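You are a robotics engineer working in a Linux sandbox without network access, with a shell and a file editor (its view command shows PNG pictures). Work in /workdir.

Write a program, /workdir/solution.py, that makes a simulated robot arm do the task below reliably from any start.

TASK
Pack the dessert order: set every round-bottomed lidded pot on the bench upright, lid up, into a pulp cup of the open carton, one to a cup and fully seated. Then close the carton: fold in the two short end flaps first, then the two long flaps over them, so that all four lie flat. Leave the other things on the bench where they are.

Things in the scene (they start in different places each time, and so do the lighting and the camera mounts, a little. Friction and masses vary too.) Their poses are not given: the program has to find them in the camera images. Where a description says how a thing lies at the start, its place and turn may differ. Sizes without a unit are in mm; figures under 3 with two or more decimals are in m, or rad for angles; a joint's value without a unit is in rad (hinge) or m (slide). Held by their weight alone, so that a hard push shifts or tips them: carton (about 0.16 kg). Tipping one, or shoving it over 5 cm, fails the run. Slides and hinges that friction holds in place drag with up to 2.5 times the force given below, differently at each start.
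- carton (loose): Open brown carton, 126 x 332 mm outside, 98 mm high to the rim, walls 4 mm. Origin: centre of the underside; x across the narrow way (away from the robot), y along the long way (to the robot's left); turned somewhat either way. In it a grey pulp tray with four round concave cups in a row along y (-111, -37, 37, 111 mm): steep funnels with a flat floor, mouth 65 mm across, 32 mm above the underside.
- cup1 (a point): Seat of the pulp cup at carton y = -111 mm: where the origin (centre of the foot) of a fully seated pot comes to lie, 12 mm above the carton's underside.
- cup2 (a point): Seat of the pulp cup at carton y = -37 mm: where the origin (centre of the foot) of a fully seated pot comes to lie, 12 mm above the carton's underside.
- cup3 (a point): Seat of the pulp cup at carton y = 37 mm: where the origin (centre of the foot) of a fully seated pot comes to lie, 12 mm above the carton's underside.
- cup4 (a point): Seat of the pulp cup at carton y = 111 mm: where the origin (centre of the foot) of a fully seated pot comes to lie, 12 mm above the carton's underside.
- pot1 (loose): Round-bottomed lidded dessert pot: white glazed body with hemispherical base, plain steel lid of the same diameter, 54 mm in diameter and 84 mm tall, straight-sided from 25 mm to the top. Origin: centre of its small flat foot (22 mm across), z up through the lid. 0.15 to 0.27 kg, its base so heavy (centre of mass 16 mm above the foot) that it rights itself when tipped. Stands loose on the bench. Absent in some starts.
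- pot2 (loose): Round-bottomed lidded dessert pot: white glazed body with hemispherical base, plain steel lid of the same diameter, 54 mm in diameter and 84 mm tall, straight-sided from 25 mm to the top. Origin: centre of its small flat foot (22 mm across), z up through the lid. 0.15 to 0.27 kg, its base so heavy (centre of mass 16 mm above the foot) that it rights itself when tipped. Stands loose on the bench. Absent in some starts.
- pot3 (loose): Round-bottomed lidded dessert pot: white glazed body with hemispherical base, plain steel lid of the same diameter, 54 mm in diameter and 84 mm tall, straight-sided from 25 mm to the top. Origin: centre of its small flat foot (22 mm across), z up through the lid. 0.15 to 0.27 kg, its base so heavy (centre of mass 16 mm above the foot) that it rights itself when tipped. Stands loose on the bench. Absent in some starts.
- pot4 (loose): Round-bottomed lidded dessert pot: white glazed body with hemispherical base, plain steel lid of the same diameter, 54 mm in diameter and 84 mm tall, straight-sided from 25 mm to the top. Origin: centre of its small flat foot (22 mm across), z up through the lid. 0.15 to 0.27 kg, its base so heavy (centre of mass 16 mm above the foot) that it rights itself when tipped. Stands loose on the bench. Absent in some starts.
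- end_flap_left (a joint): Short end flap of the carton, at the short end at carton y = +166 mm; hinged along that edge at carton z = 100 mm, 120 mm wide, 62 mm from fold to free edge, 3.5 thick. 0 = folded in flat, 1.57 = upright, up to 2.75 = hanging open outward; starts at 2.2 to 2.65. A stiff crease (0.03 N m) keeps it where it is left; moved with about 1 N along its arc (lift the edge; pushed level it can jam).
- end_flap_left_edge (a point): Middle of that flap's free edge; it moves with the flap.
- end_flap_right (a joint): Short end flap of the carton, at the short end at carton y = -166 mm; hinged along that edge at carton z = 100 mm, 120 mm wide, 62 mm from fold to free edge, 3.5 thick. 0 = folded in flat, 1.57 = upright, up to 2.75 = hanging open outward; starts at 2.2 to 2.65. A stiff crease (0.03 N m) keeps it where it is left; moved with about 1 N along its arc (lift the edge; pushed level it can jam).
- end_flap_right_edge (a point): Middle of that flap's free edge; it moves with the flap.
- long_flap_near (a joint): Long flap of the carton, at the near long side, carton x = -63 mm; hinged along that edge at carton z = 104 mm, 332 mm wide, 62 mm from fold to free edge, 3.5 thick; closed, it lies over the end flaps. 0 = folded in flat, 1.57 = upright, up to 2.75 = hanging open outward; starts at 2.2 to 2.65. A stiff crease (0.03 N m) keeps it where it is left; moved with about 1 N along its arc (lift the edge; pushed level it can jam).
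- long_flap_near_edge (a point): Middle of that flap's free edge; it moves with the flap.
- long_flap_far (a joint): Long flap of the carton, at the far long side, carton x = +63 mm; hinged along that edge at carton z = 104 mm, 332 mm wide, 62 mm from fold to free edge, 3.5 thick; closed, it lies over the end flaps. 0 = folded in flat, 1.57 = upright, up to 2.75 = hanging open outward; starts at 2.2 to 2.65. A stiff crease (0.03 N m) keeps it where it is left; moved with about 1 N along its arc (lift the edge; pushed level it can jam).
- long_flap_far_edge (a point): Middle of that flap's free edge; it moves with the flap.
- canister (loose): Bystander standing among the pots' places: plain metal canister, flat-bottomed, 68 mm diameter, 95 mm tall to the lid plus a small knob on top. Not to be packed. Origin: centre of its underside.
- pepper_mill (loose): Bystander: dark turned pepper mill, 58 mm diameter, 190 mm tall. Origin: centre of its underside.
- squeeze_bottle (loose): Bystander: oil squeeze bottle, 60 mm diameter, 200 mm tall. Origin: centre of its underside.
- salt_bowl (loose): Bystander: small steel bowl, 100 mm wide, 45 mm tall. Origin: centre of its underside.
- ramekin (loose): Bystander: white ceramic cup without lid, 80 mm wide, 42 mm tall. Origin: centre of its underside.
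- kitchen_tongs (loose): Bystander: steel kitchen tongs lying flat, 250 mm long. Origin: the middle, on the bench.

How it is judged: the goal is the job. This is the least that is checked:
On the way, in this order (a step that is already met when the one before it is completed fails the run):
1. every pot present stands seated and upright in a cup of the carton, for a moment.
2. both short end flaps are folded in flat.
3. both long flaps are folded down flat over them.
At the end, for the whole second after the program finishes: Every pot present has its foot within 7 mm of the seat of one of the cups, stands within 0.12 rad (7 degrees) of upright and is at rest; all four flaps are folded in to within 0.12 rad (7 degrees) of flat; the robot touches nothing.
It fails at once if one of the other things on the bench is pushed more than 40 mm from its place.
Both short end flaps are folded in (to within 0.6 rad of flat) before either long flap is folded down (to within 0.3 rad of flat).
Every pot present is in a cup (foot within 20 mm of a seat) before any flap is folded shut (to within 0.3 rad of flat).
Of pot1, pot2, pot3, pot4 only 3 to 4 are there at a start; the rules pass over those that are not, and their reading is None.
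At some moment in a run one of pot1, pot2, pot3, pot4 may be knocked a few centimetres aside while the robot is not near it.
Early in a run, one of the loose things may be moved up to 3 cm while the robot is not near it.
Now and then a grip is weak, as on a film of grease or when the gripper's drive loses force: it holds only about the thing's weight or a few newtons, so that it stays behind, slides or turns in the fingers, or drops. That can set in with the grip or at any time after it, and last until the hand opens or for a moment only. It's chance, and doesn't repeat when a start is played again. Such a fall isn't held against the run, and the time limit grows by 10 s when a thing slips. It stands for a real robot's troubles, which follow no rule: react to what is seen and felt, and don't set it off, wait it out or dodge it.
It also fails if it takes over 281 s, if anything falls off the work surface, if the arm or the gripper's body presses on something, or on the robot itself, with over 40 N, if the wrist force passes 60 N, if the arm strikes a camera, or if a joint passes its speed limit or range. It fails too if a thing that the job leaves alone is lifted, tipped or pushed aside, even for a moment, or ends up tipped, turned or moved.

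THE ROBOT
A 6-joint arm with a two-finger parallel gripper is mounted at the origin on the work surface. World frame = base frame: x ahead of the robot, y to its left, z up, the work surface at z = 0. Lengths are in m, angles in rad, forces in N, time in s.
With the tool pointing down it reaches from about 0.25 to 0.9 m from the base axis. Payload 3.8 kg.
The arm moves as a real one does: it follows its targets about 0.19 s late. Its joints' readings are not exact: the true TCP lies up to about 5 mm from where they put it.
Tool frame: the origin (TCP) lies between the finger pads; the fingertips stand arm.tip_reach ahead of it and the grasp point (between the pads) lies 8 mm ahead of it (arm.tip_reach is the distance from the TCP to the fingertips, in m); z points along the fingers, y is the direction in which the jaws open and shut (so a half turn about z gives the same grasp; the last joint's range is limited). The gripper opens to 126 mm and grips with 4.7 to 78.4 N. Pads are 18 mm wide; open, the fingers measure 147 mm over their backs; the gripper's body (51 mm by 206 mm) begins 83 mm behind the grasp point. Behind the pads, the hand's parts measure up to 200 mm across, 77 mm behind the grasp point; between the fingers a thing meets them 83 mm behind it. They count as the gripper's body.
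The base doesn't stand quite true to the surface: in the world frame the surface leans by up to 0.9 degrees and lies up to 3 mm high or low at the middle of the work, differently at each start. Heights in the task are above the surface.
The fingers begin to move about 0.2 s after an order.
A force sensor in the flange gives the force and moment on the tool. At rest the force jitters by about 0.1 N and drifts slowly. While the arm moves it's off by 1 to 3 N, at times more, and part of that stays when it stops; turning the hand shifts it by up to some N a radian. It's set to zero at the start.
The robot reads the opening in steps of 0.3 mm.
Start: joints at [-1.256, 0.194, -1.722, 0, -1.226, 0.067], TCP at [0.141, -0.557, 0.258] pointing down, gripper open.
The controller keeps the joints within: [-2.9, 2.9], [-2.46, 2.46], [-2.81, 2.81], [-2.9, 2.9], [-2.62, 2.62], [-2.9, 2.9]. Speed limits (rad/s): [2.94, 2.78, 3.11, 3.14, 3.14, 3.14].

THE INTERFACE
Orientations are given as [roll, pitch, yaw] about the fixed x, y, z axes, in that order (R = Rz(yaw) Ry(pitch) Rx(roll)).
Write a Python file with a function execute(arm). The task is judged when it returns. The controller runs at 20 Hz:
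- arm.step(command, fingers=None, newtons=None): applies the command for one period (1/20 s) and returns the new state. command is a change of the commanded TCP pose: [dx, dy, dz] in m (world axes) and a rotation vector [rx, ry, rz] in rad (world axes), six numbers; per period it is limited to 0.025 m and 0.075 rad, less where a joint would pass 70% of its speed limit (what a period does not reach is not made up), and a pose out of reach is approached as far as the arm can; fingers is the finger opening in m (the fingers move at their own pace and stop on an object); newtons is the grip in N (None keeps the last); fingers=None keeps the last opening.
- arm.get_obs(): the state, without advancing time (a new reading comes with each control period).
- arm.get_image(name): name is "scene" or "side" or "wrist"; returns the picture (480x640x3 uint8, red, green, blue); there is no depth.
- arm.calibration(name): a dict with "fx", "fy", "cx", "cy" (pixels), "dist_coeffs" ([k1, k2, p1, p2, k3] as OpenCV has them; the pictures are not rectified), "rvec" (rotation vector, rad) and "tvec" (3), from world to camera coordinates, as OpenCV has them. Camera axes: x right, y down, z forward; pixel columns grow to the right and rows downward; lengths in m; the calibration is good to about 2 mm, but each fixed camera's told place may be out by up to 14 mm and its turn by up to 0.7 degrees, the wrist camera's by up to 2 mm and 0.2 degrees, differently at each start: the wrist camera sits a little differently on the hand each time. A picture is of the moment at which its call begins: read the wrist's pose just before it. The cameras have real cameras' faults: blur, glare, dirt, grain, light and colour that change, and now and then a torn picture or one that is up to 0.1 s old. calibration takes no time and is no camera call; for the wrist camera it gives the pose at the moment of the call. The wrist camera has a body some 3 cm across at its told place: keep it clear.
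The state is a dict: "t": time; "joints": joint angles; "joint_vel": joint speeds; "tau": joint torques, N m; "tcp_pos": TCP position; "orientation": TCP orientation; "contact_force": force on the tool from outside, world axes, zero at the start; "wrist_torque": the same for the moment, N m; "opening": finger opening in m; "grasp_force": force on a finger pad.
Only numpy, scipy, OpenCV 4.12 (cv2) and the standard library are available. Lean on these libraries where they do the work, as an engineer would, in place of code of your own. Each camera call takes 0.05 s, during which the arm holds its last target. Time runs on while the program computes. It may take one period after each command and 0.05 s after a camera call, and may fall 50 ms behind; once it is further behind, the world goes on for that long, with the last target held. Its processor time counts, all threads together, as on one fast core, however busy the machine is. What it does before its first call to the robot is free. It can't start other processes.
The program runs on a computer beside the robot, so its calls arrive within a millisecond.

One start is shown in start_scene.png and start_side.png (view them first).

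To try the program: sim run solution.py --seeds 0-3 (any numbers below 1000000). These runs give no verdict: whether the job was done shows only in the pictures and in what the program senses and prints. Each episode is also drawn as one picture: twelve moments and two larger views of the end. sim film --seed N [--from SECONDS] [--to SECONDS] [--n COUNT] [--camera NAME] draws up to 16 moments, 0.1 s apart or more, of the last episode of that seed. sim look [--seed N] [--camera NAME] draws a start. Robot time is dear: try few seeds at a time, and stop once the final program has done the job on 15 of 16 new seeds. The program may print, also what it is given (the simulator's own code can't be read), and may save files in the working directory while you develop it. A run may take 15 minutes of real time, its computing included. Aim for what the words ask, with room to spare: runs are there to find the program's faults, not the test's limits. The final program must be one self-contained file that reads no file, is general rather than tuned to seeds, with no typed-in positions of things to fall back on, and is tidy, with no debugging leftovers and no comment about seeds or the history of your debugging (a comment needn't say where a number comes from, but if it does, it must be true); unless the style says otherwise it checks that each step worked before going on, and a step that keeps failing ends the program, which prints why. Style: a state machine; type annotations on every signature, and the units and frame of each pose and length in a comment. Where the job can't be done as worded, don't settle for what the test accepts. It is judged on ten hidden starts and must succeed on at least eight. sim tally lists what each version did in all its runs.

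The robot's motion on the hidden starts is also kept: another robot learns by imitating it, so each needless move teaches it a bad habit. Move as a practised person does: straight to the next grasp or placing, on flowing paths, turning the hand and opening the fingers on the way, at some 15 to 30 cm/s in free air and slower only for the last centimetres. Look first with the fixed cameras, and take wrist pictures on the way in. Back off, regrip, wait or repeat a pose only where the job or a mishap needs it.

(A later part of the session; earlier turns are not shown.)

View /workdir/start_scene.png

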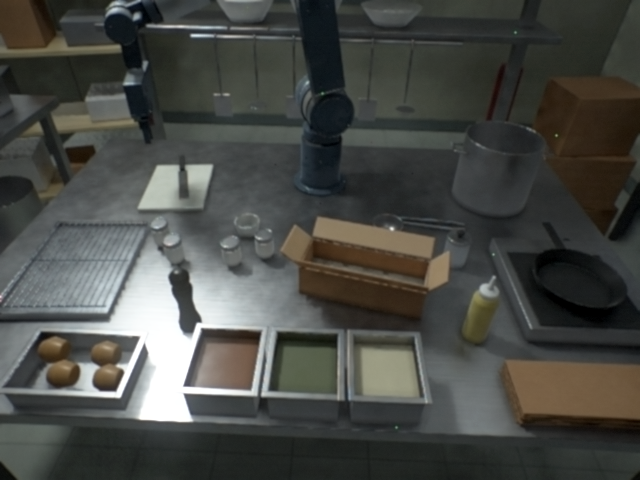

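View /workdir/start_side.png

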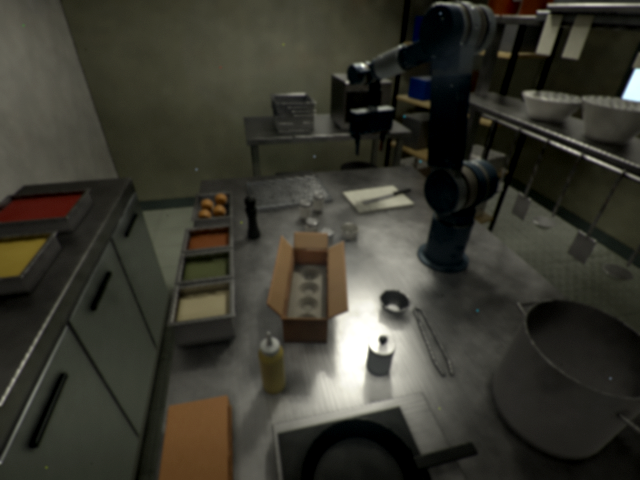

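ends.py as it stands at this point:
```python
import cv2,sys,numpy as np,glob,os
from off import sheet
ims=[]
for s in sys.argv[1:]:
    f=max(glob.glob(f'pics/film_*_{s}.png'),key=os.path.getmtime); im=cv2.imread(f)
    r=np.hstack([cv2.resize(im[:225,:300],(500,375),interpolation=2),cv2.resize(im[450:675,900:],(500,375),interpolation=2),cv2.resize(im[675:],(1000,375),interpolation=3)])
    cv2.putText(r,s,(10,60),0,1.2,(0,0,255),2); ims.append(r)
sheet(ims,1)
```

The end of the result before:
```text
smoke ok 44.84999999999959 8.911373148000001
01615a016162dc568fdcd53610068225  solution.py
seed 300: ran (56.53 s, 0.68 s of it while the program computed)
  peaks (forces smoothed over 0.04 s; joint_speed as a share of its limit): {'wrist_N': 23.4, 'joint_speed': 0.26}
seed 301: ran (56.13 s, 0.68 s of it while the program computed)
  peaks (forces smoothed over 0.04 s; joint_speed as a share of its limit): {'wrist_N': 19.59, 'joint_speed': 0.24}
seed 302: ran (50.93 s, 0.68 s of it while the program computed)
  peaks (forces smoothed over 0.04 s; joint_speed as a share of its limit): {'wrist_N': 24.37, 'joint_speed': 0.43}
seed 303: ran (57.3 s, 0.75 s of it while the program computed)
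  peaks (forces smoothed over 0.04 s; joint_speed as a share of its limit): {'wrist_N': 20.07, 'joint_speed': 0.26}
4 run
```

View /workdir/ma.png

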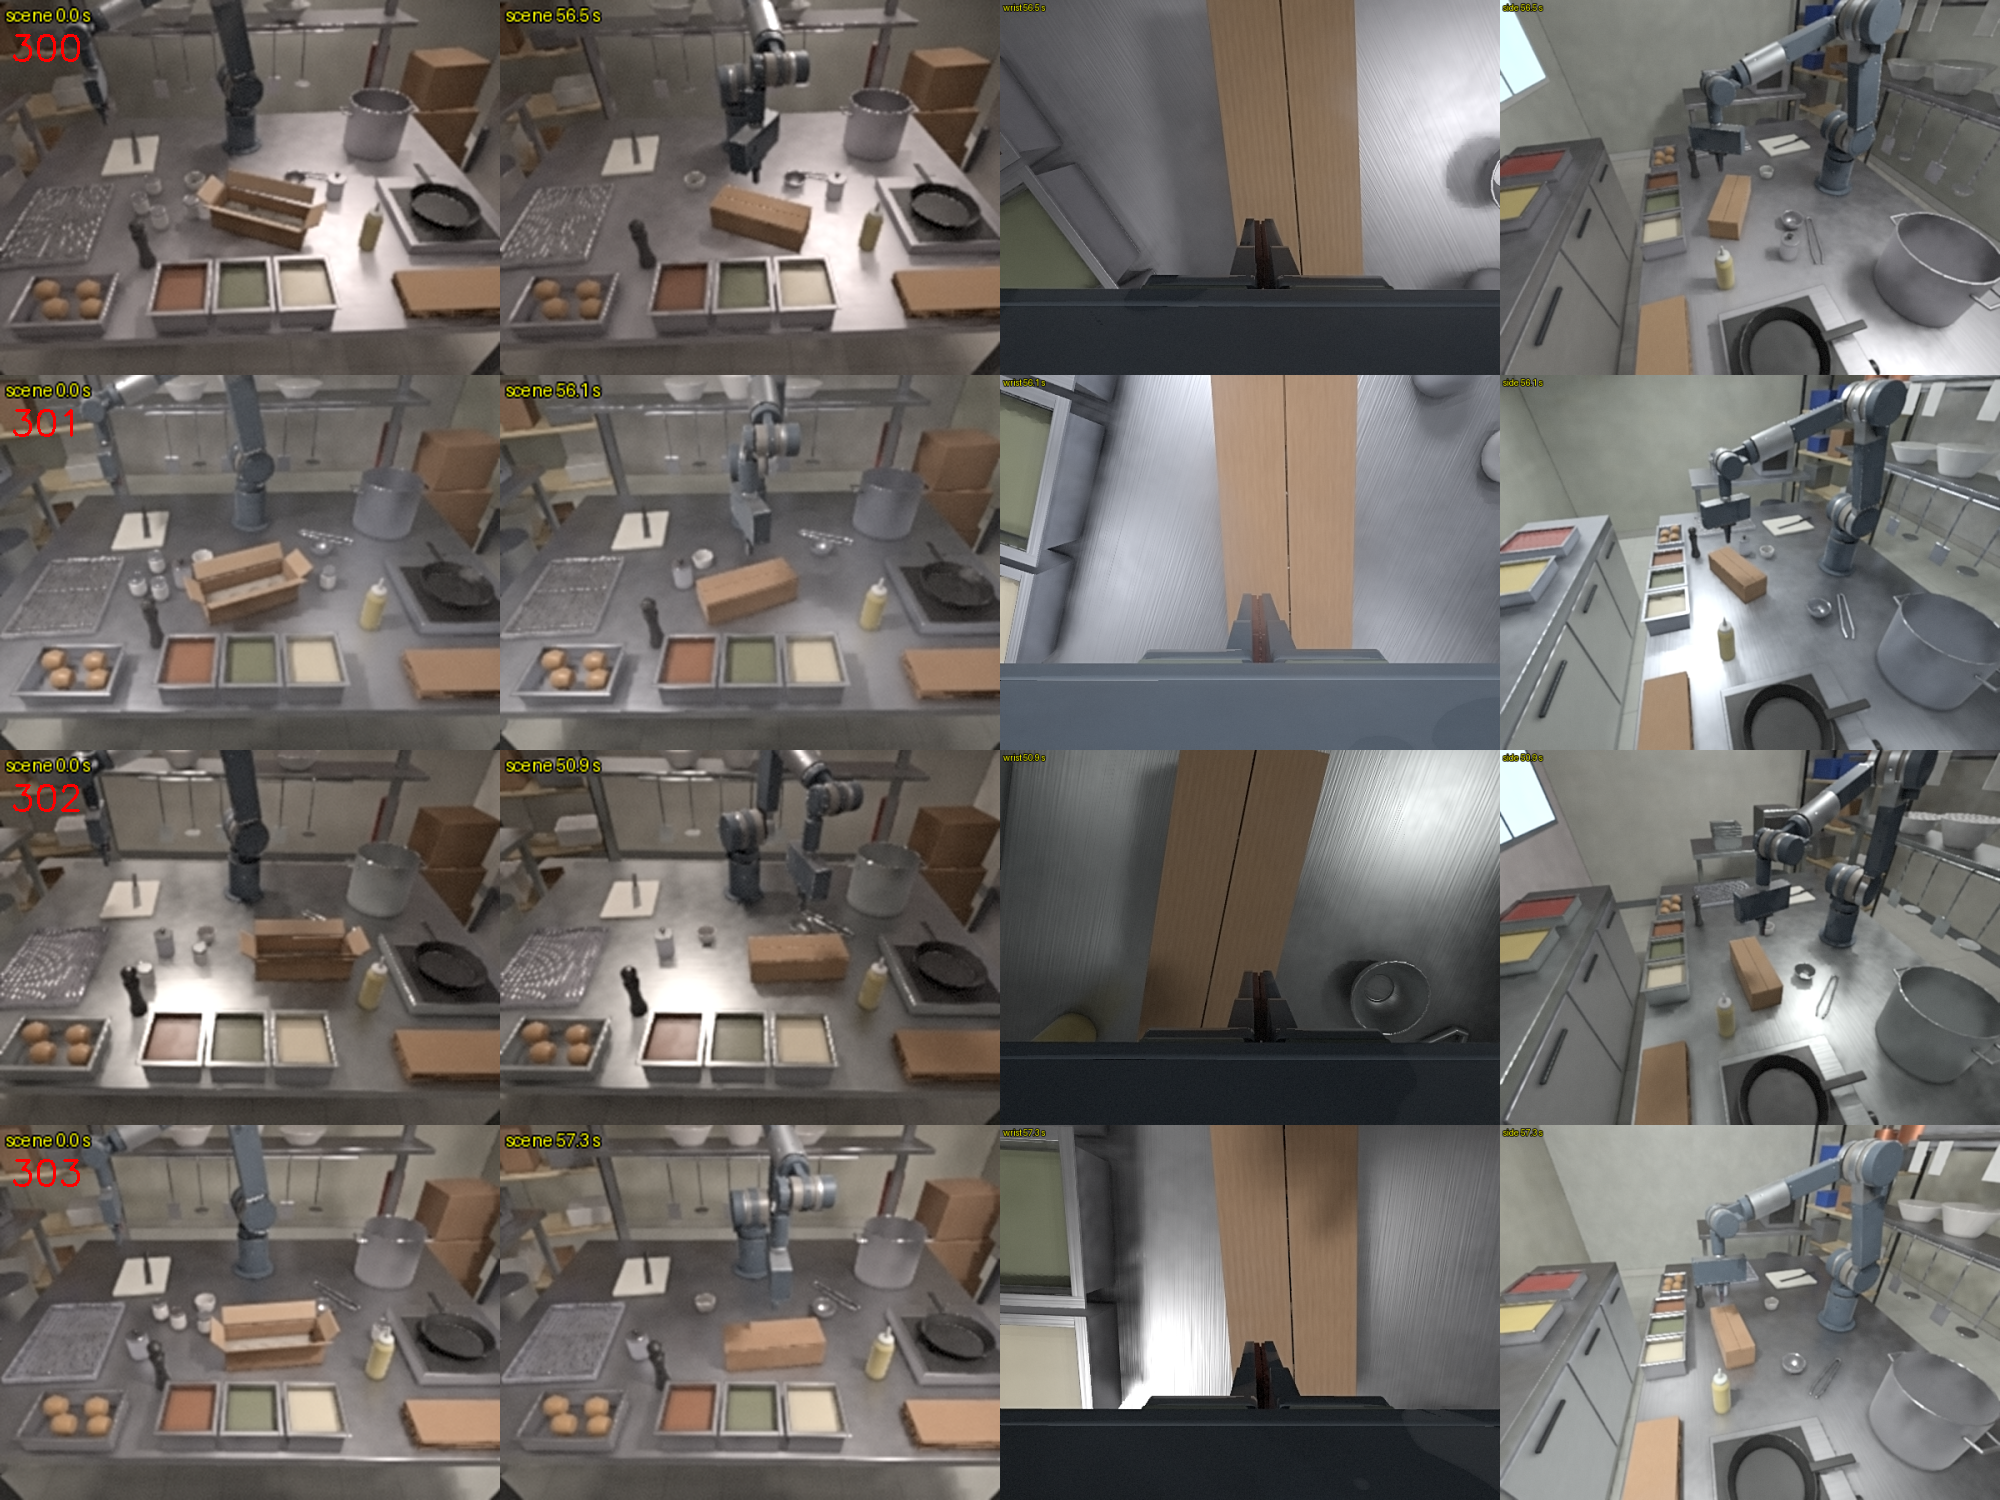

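```bash
cd /workdir && sim run solution.py --seeds 304-307 | grep -v drawn | cut -c1-170; python3 ends.py 304 305 306 307
```

View /workdir/ma.png

```text
seed 304: ran (49.32 s, 0.72 s of it while the program computed)
  peaks (forces smoothed over 0.04 s; joint_speed as a share of its limit): {'wrist_N': 22.83, 'joint_speed': 0.26}
seed 305: ran (57.7 s, 0.7 s of it while the program computed)
  peaks (forces smoothed over 0.04 s; joint_speed as a share of its limit): {'wrist_N': 20.15, 'joint_speed': 0.25}
seed 306: ran (53.43 s, 0.73 s of it while the program computed)
  peaks (forces smoothed over 0.04 s; joint_speed as a share of its limit): {'wrist_N': 20.47, 'joint_speed': 0.25}
  printed:
    4.5 s: the pot slipped out of the fingers
seed 307: ran (51.57 s, 0.72 s of it while the program computed)
  peaks (forces smoothed over 0.04 s; joint_speed as a share of its limit): {'wrist_N': 19.83, 'joint_speed': 0.3}
4 run
```

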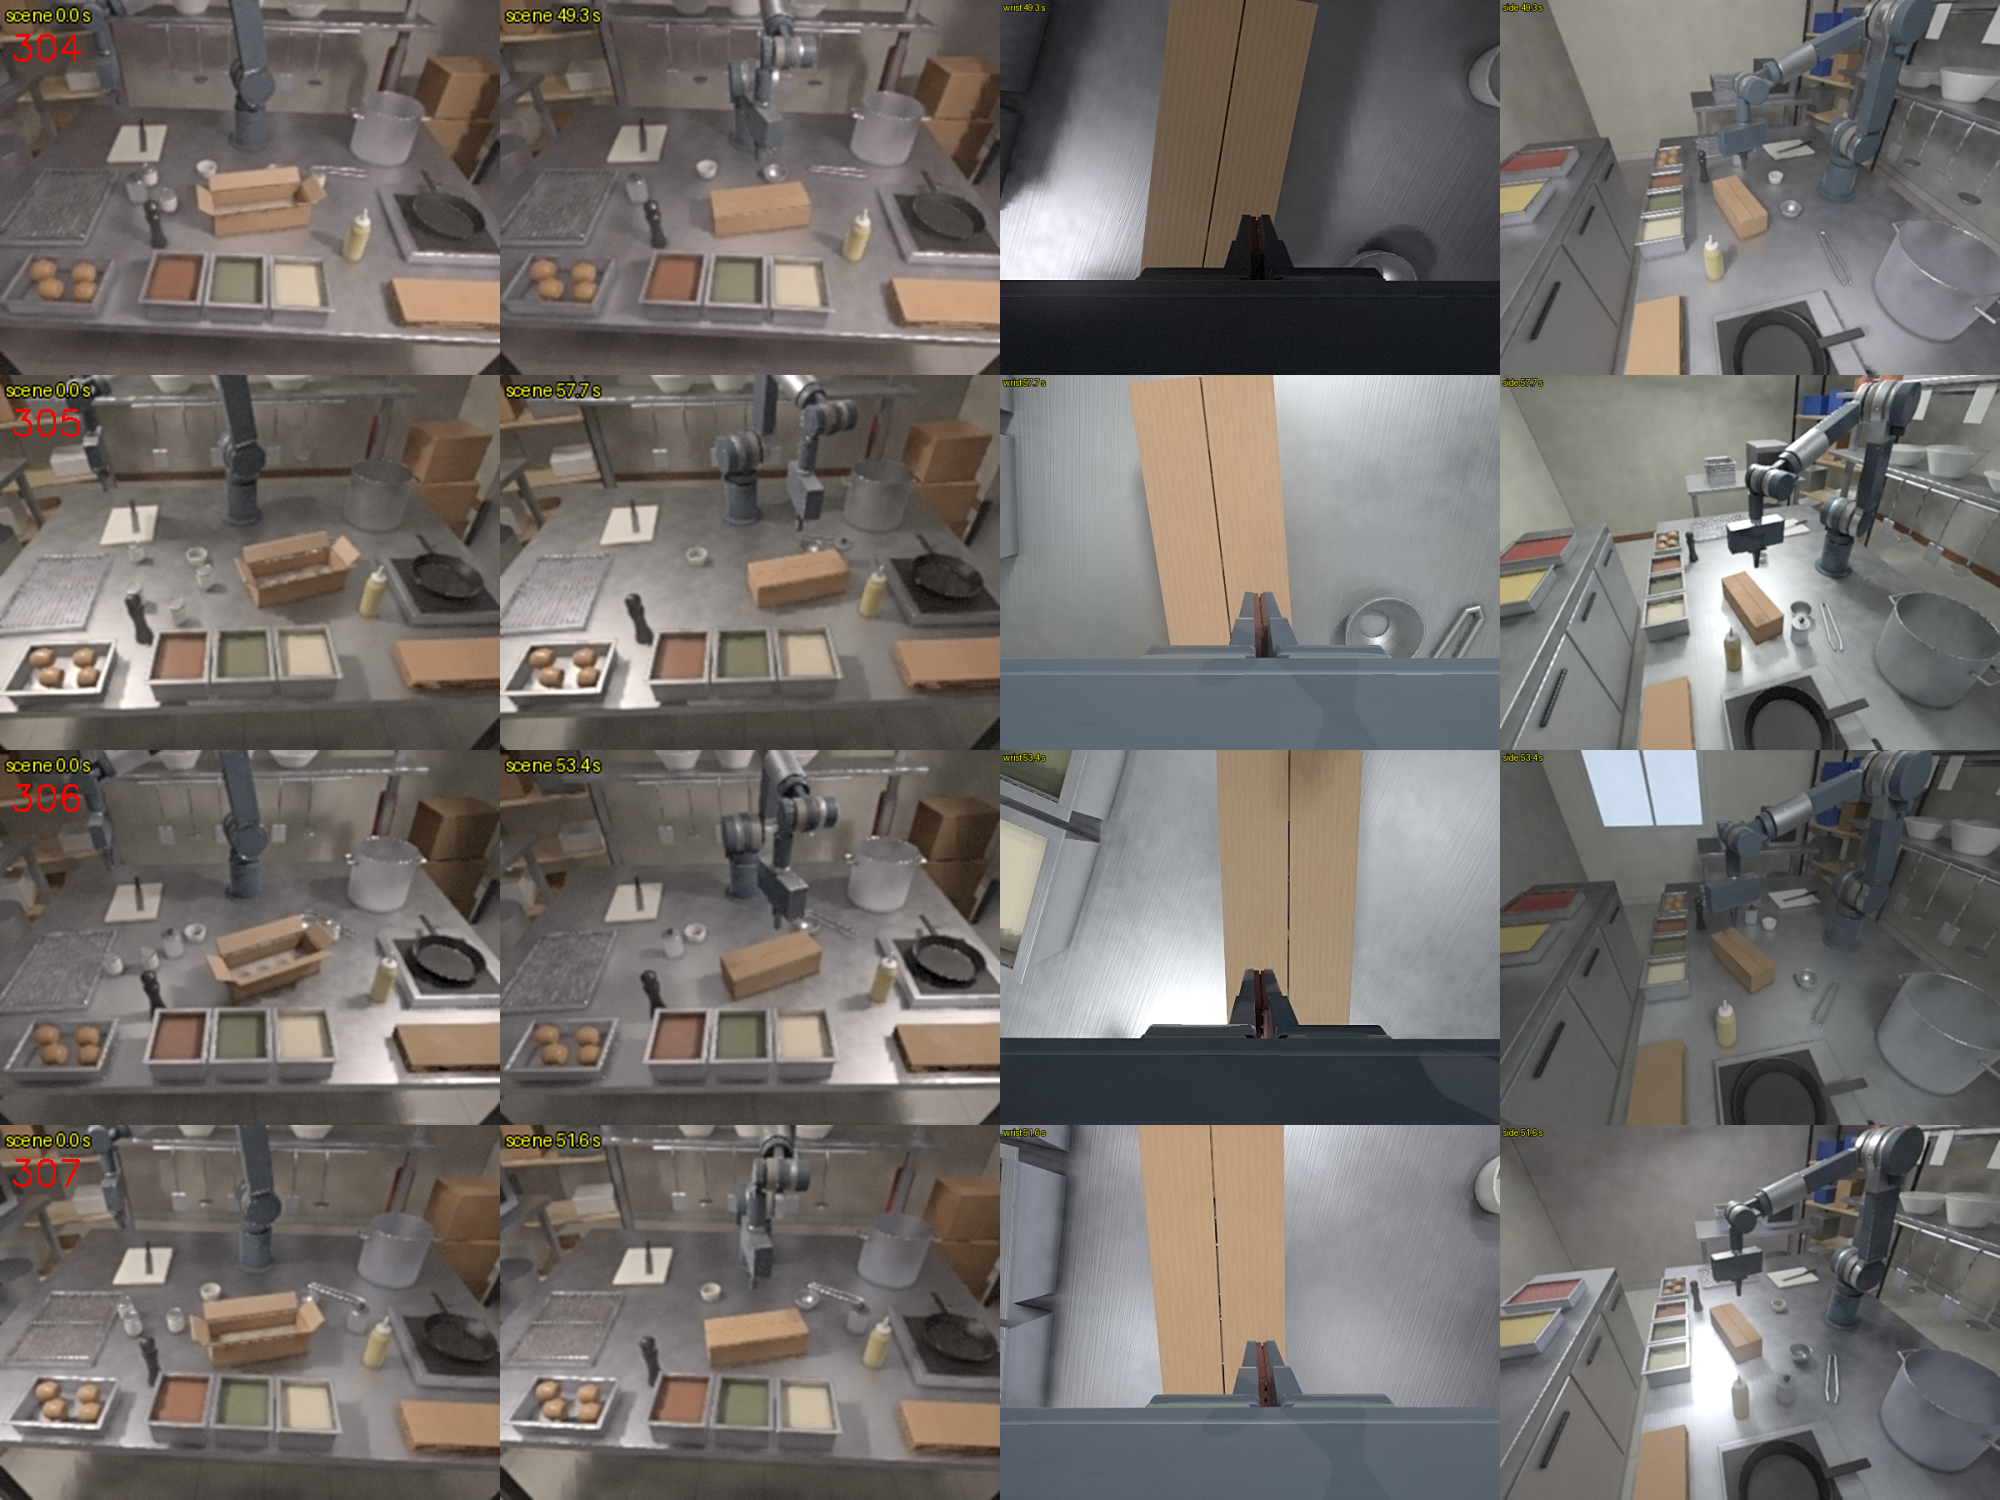

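```bash
cd /workdir && sim run solution.py --seeds 308-311 | grep -v drawn | cut -c1-170; python3 ends.py 308 309 310 311
```

View /workdir/ma.png

```text
seed 308: ran (59.08 s, 0.78 s of it while the program computed)
  peaks (forces smoothed over 0.04 s; joint_speed as a share of its limit): {'wrist_N': 18.72, 'joint_speed': 0.43}
  printed:
    21.0 s: the pot slipped out of the fingers
seed 309: ran (59.78 s, 0.68 s of it while the program computed)
  peaks (forces smoothed over 0.04 s; joint_speed as a share of its limit): {'wrist_N': 18.22, 'joint_speed': 0.4}
  printed:
    30.9 s: the pot slipped out of the fingers
seed 310: ran (51.97 s, 0.77 s of it while the program computed)
  peaks (forces smoothed over 0.04 s; joint_speed as a share of its limit): {'wrist_N': 21.7, 'joint_speed': 0.25}
seed 311: ran (54.18 s, 0.68 s of it while the program computed)
  peaks (forces smoothed over 0.04 s; joint_speed as a share of its limit): {'wrist_N': 21.16, 'joint_speed': 0.46}
4 run
```

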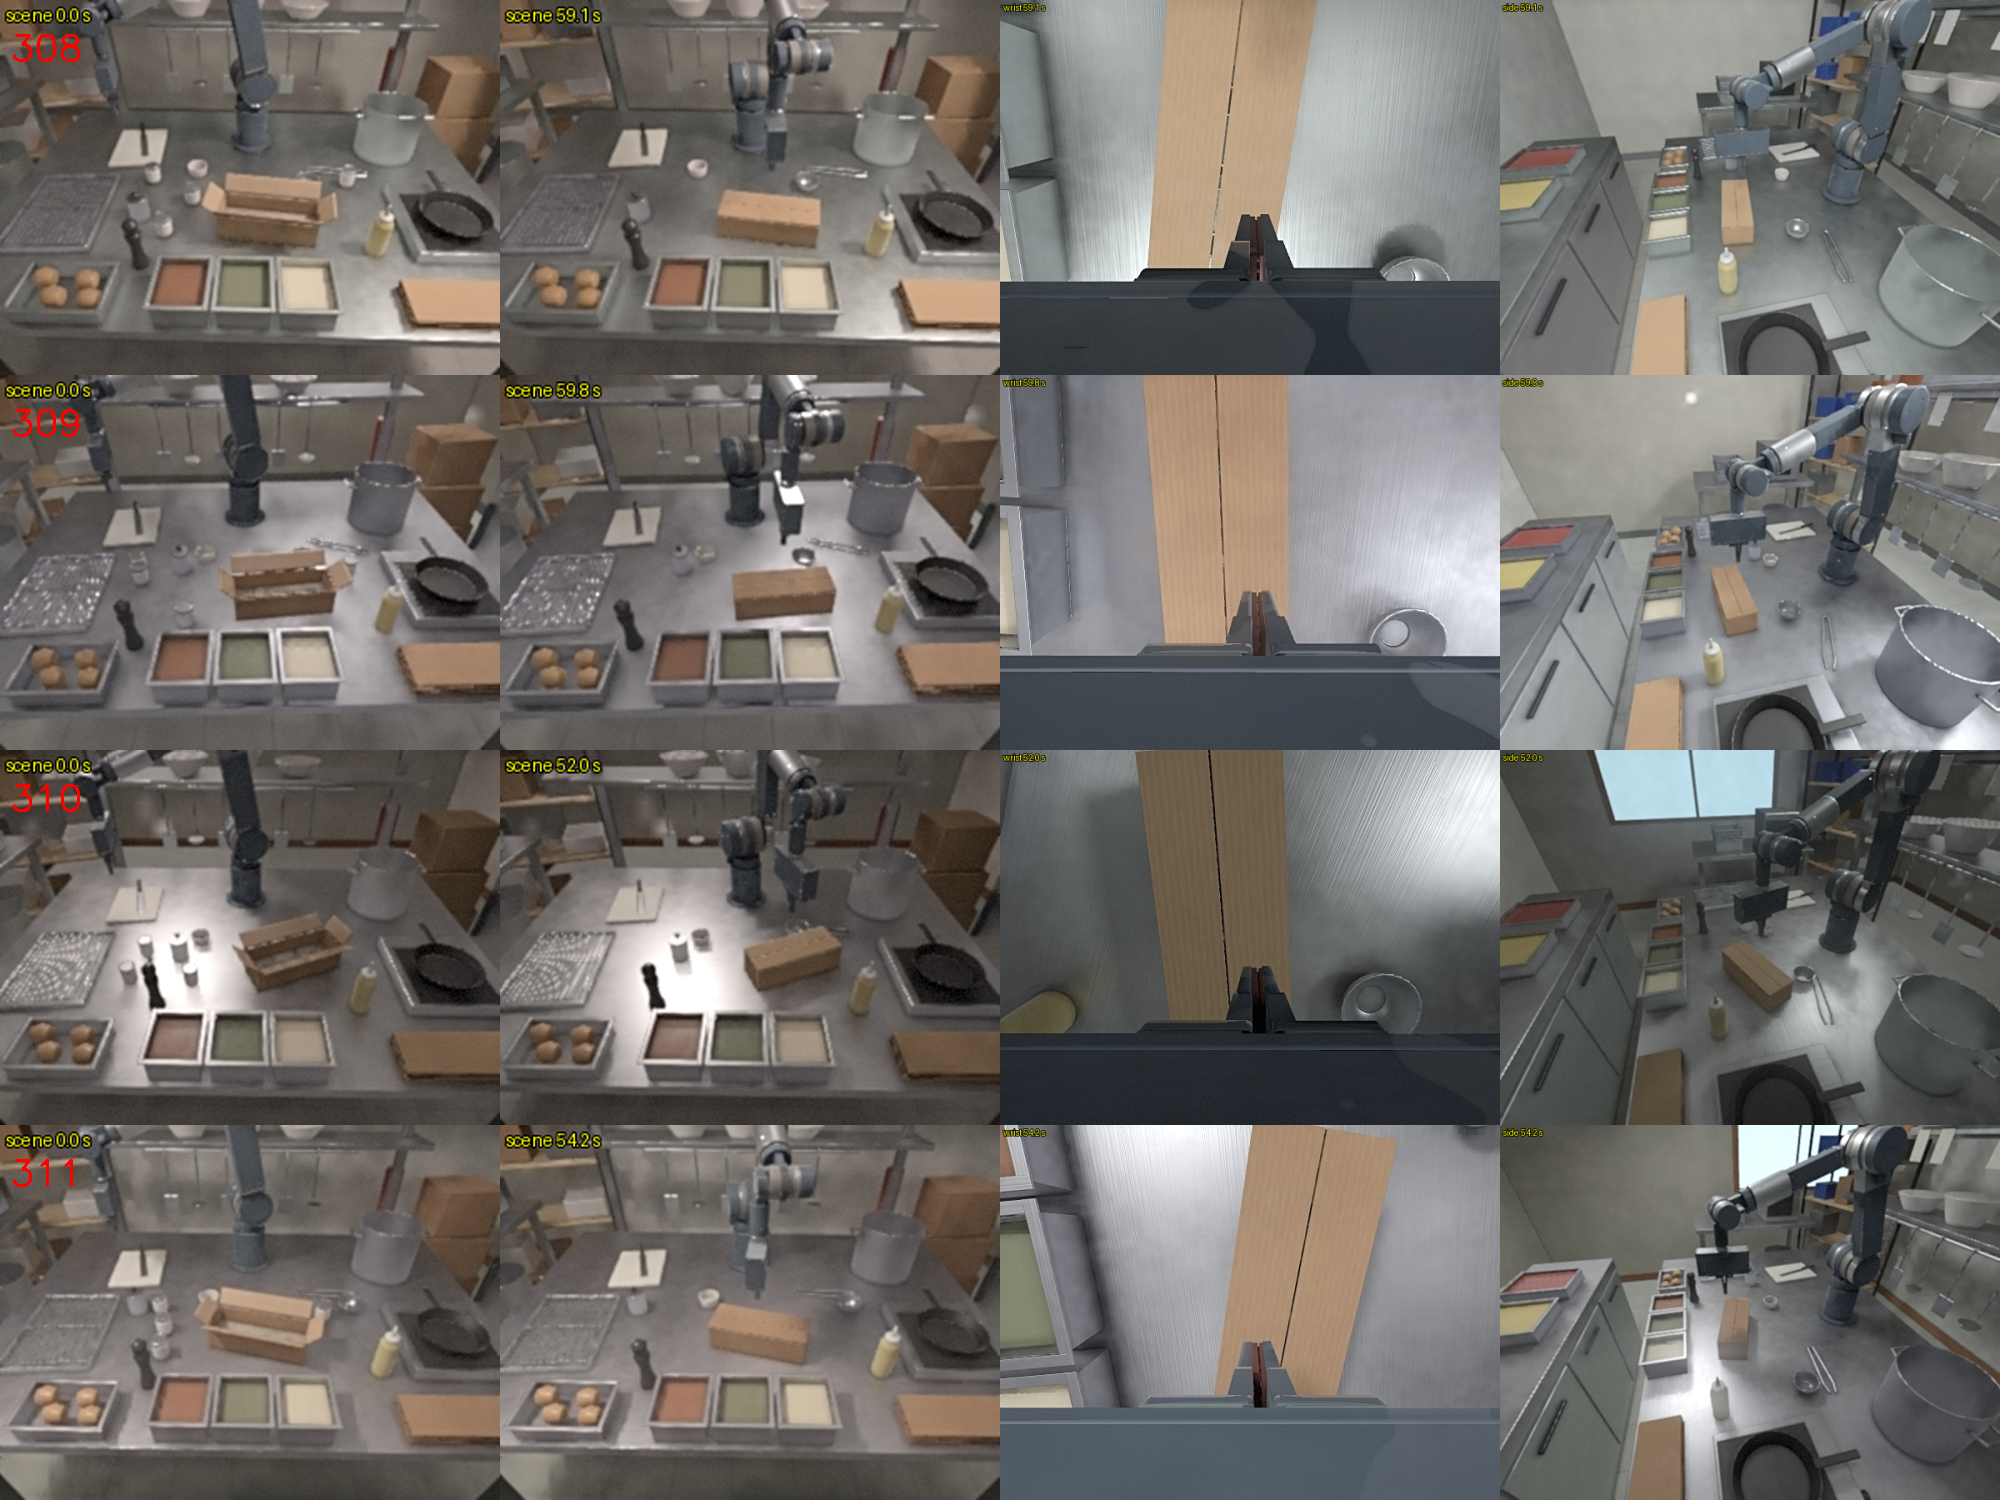

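```bash
cd /workdir && sim run solution.py --seeds 312-315 | grep -v drawn | cut -c1-170; python3 ends.py 312 313 314 315
```

View /workdir/ma.png

```text
seed 312: ran (47.22 s, 0.67 s of it while the program computed)
  peaks (forces smoothed over 0.04 s; joint_speed as a share of its limit): {'wrist_N': 28.32, 'joint_speed': 0.41}
seed 313: ran (52.91 s, 0.71 s of it while the program computed)
  peaks (forces smoothed over 0.04 s; joint_speed as a share of its limit): {'wrist_N': 19.1, 'joint_speed': 0.25}
  printed:
    4.7 s: the pot slipped out of the fingers
seed 314: ran (54.47 s, 0.82 s of it while the program computed)
  peaks (forces smoothed over 0.04 s; joint_speed as a share of its limit): {'wrist_N': 19.23, 'joint_speed': 0.4}
seed 315: ran (49.08 s, 0.72 s of it while the program computed)
  peaks (forces smoothed over 0.04 s; joint_speed as a share of its limit): {'wrist_N': 22.88, 'joint_speed': 0.35}
4 run
```

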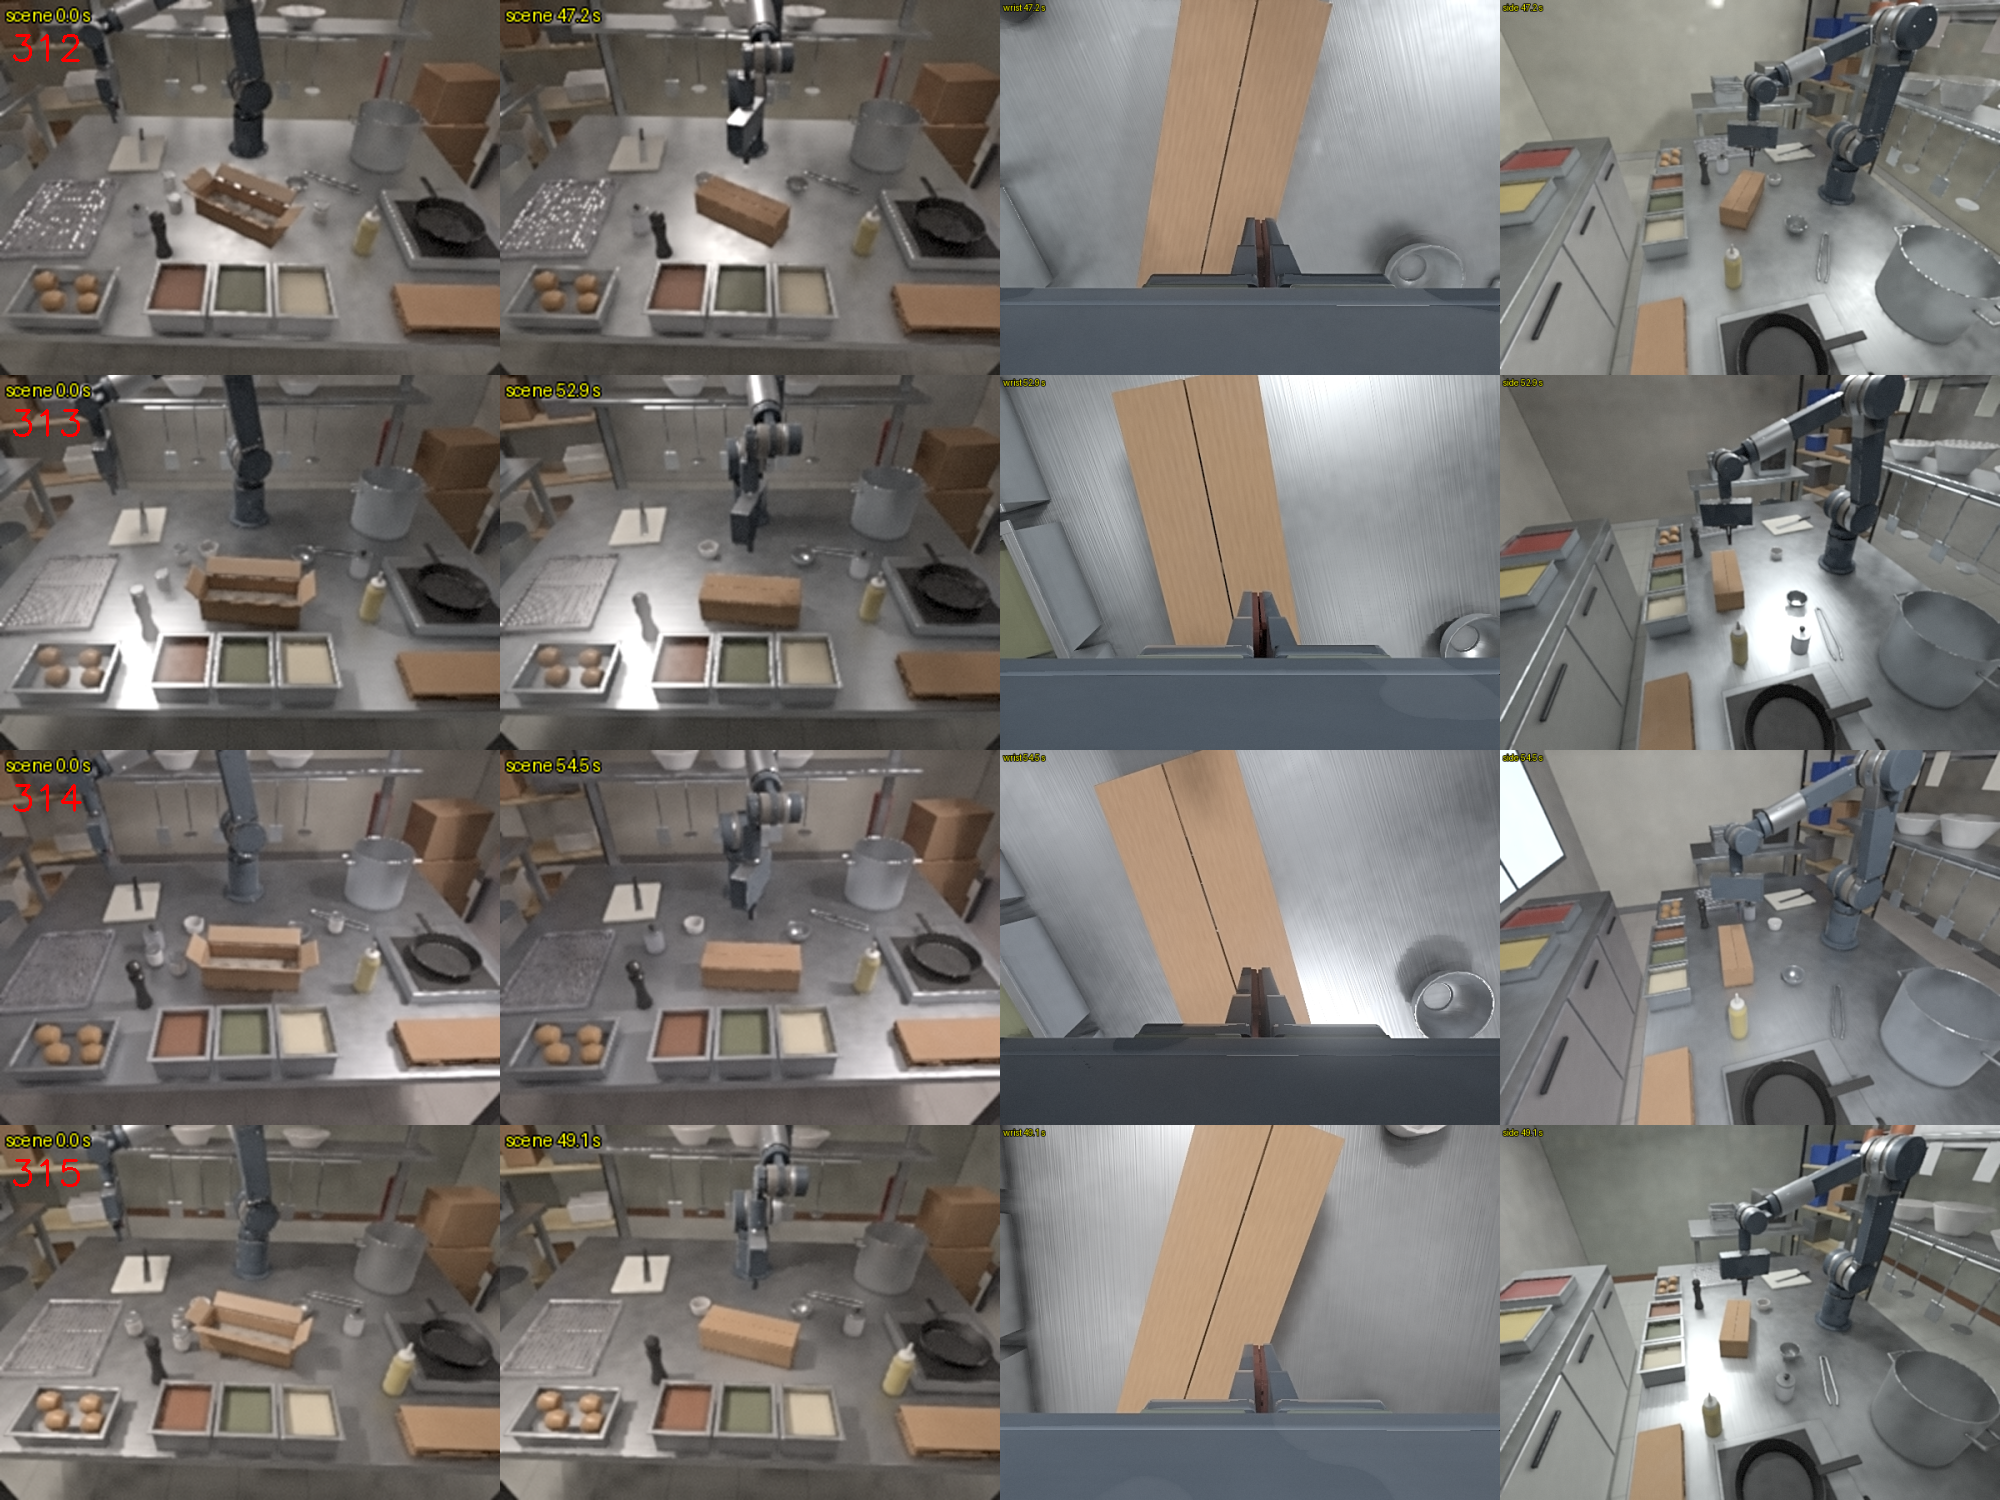

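```bash
cd /workdir && md5sum solution.py; sim tally | cut -c1-200 | tail -45; sim film --seed 308 --from 20 --to 23.5 --n 8 --camera wrist; sim film --seed 309 --from 29.9 --to 33.4 --n 8 --camera wrist; sim film --seed 306 --from 3.5 --to 7 --n 8 --camera wrist; sim film --seed 313 --from 3.7 --to 7.2 --n 8 --camera wrist; grep -n "print(\|open(" solution.py
```

```text
01615a016162dc568fdcd53610068225  solution.py
versions 1-7: 17 runs
version 8, dev.py: 1 runs, on seeds 4; peak wrist force 20 N, highest fall 101 mm, largest shift of a thing to be left alone 0 mm
version 9, dev.py: 1 runs, on seeds 4; peak wrist force 2 N, highest fall 0 mm, largest shift of a thing to be left alone 0 mm
version 10, dev.py: 1 runs, on seeds 4; peak wrist force 23 N, highest fall 114 mm, largest shift of a thing to be left alone 0 mm
version 11, dev.py: 2 runs, on seeds 5-6; peak wrist force 23 N, highest fall 152 mm, largest shift of a thing to be left alone 0 mm
version 12, dev.py: 6 runs, on seeds 7-12; peak wrist force 64 N, highest fall 2 mm, largest shift of a thing to be left alone 0 mm
version 13, dev.py: 3 runs, on seeds 7-8,10; peak wrist force 25 N, highest fall 0 mm, largest shift of a thing to be left alone 0 mm
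version 14, dev.py: 2 runs, on seeds 5,13; peak wrist force 24 N, highest fall 152 mm, largest shift of a thing to be left alone 0 mm
version 15, dev.py: 4 runs, on seeds 100-103; peak wrist force 24 N, highest fall 0 mm, largest shift of a thing to be left alone 0 mm
version 16, solution.py: 4 runs, on seeds 200-203; peak wrist force 26 N, highest fall 0 mm, largest shift of a thing to be left alone 0 mm
version 17, dev.py: 1 runs, on seeds 201; peak wrist force 22 N, highest fall 0 mm, largest shift of a thing to be left alone 0 mm
version 18, dev.py: 4 runs, on seeds 201,204-206; peak wrist force 25 N, highest fall 0 mm, largest shift of a thing to be left alone 0 mm
version 19, solution.py as it stands: 16 runs, on seeds 300-315; peak wrist force 28 N, highest fall 0 mm, largest shift of a thing to be left alone 0 mm
picture: /workdir/pics/part_1_308.png
picture: /workdir/pics/part_2_309.png
picture: /workdir/pics/part_3_306.png
picture: /workdir/pics/part_4_313.png
1078:        print(f"{self.hand.time:.1f} s: {what}")
1433:        print(f"Stopped: {reason}.")
```

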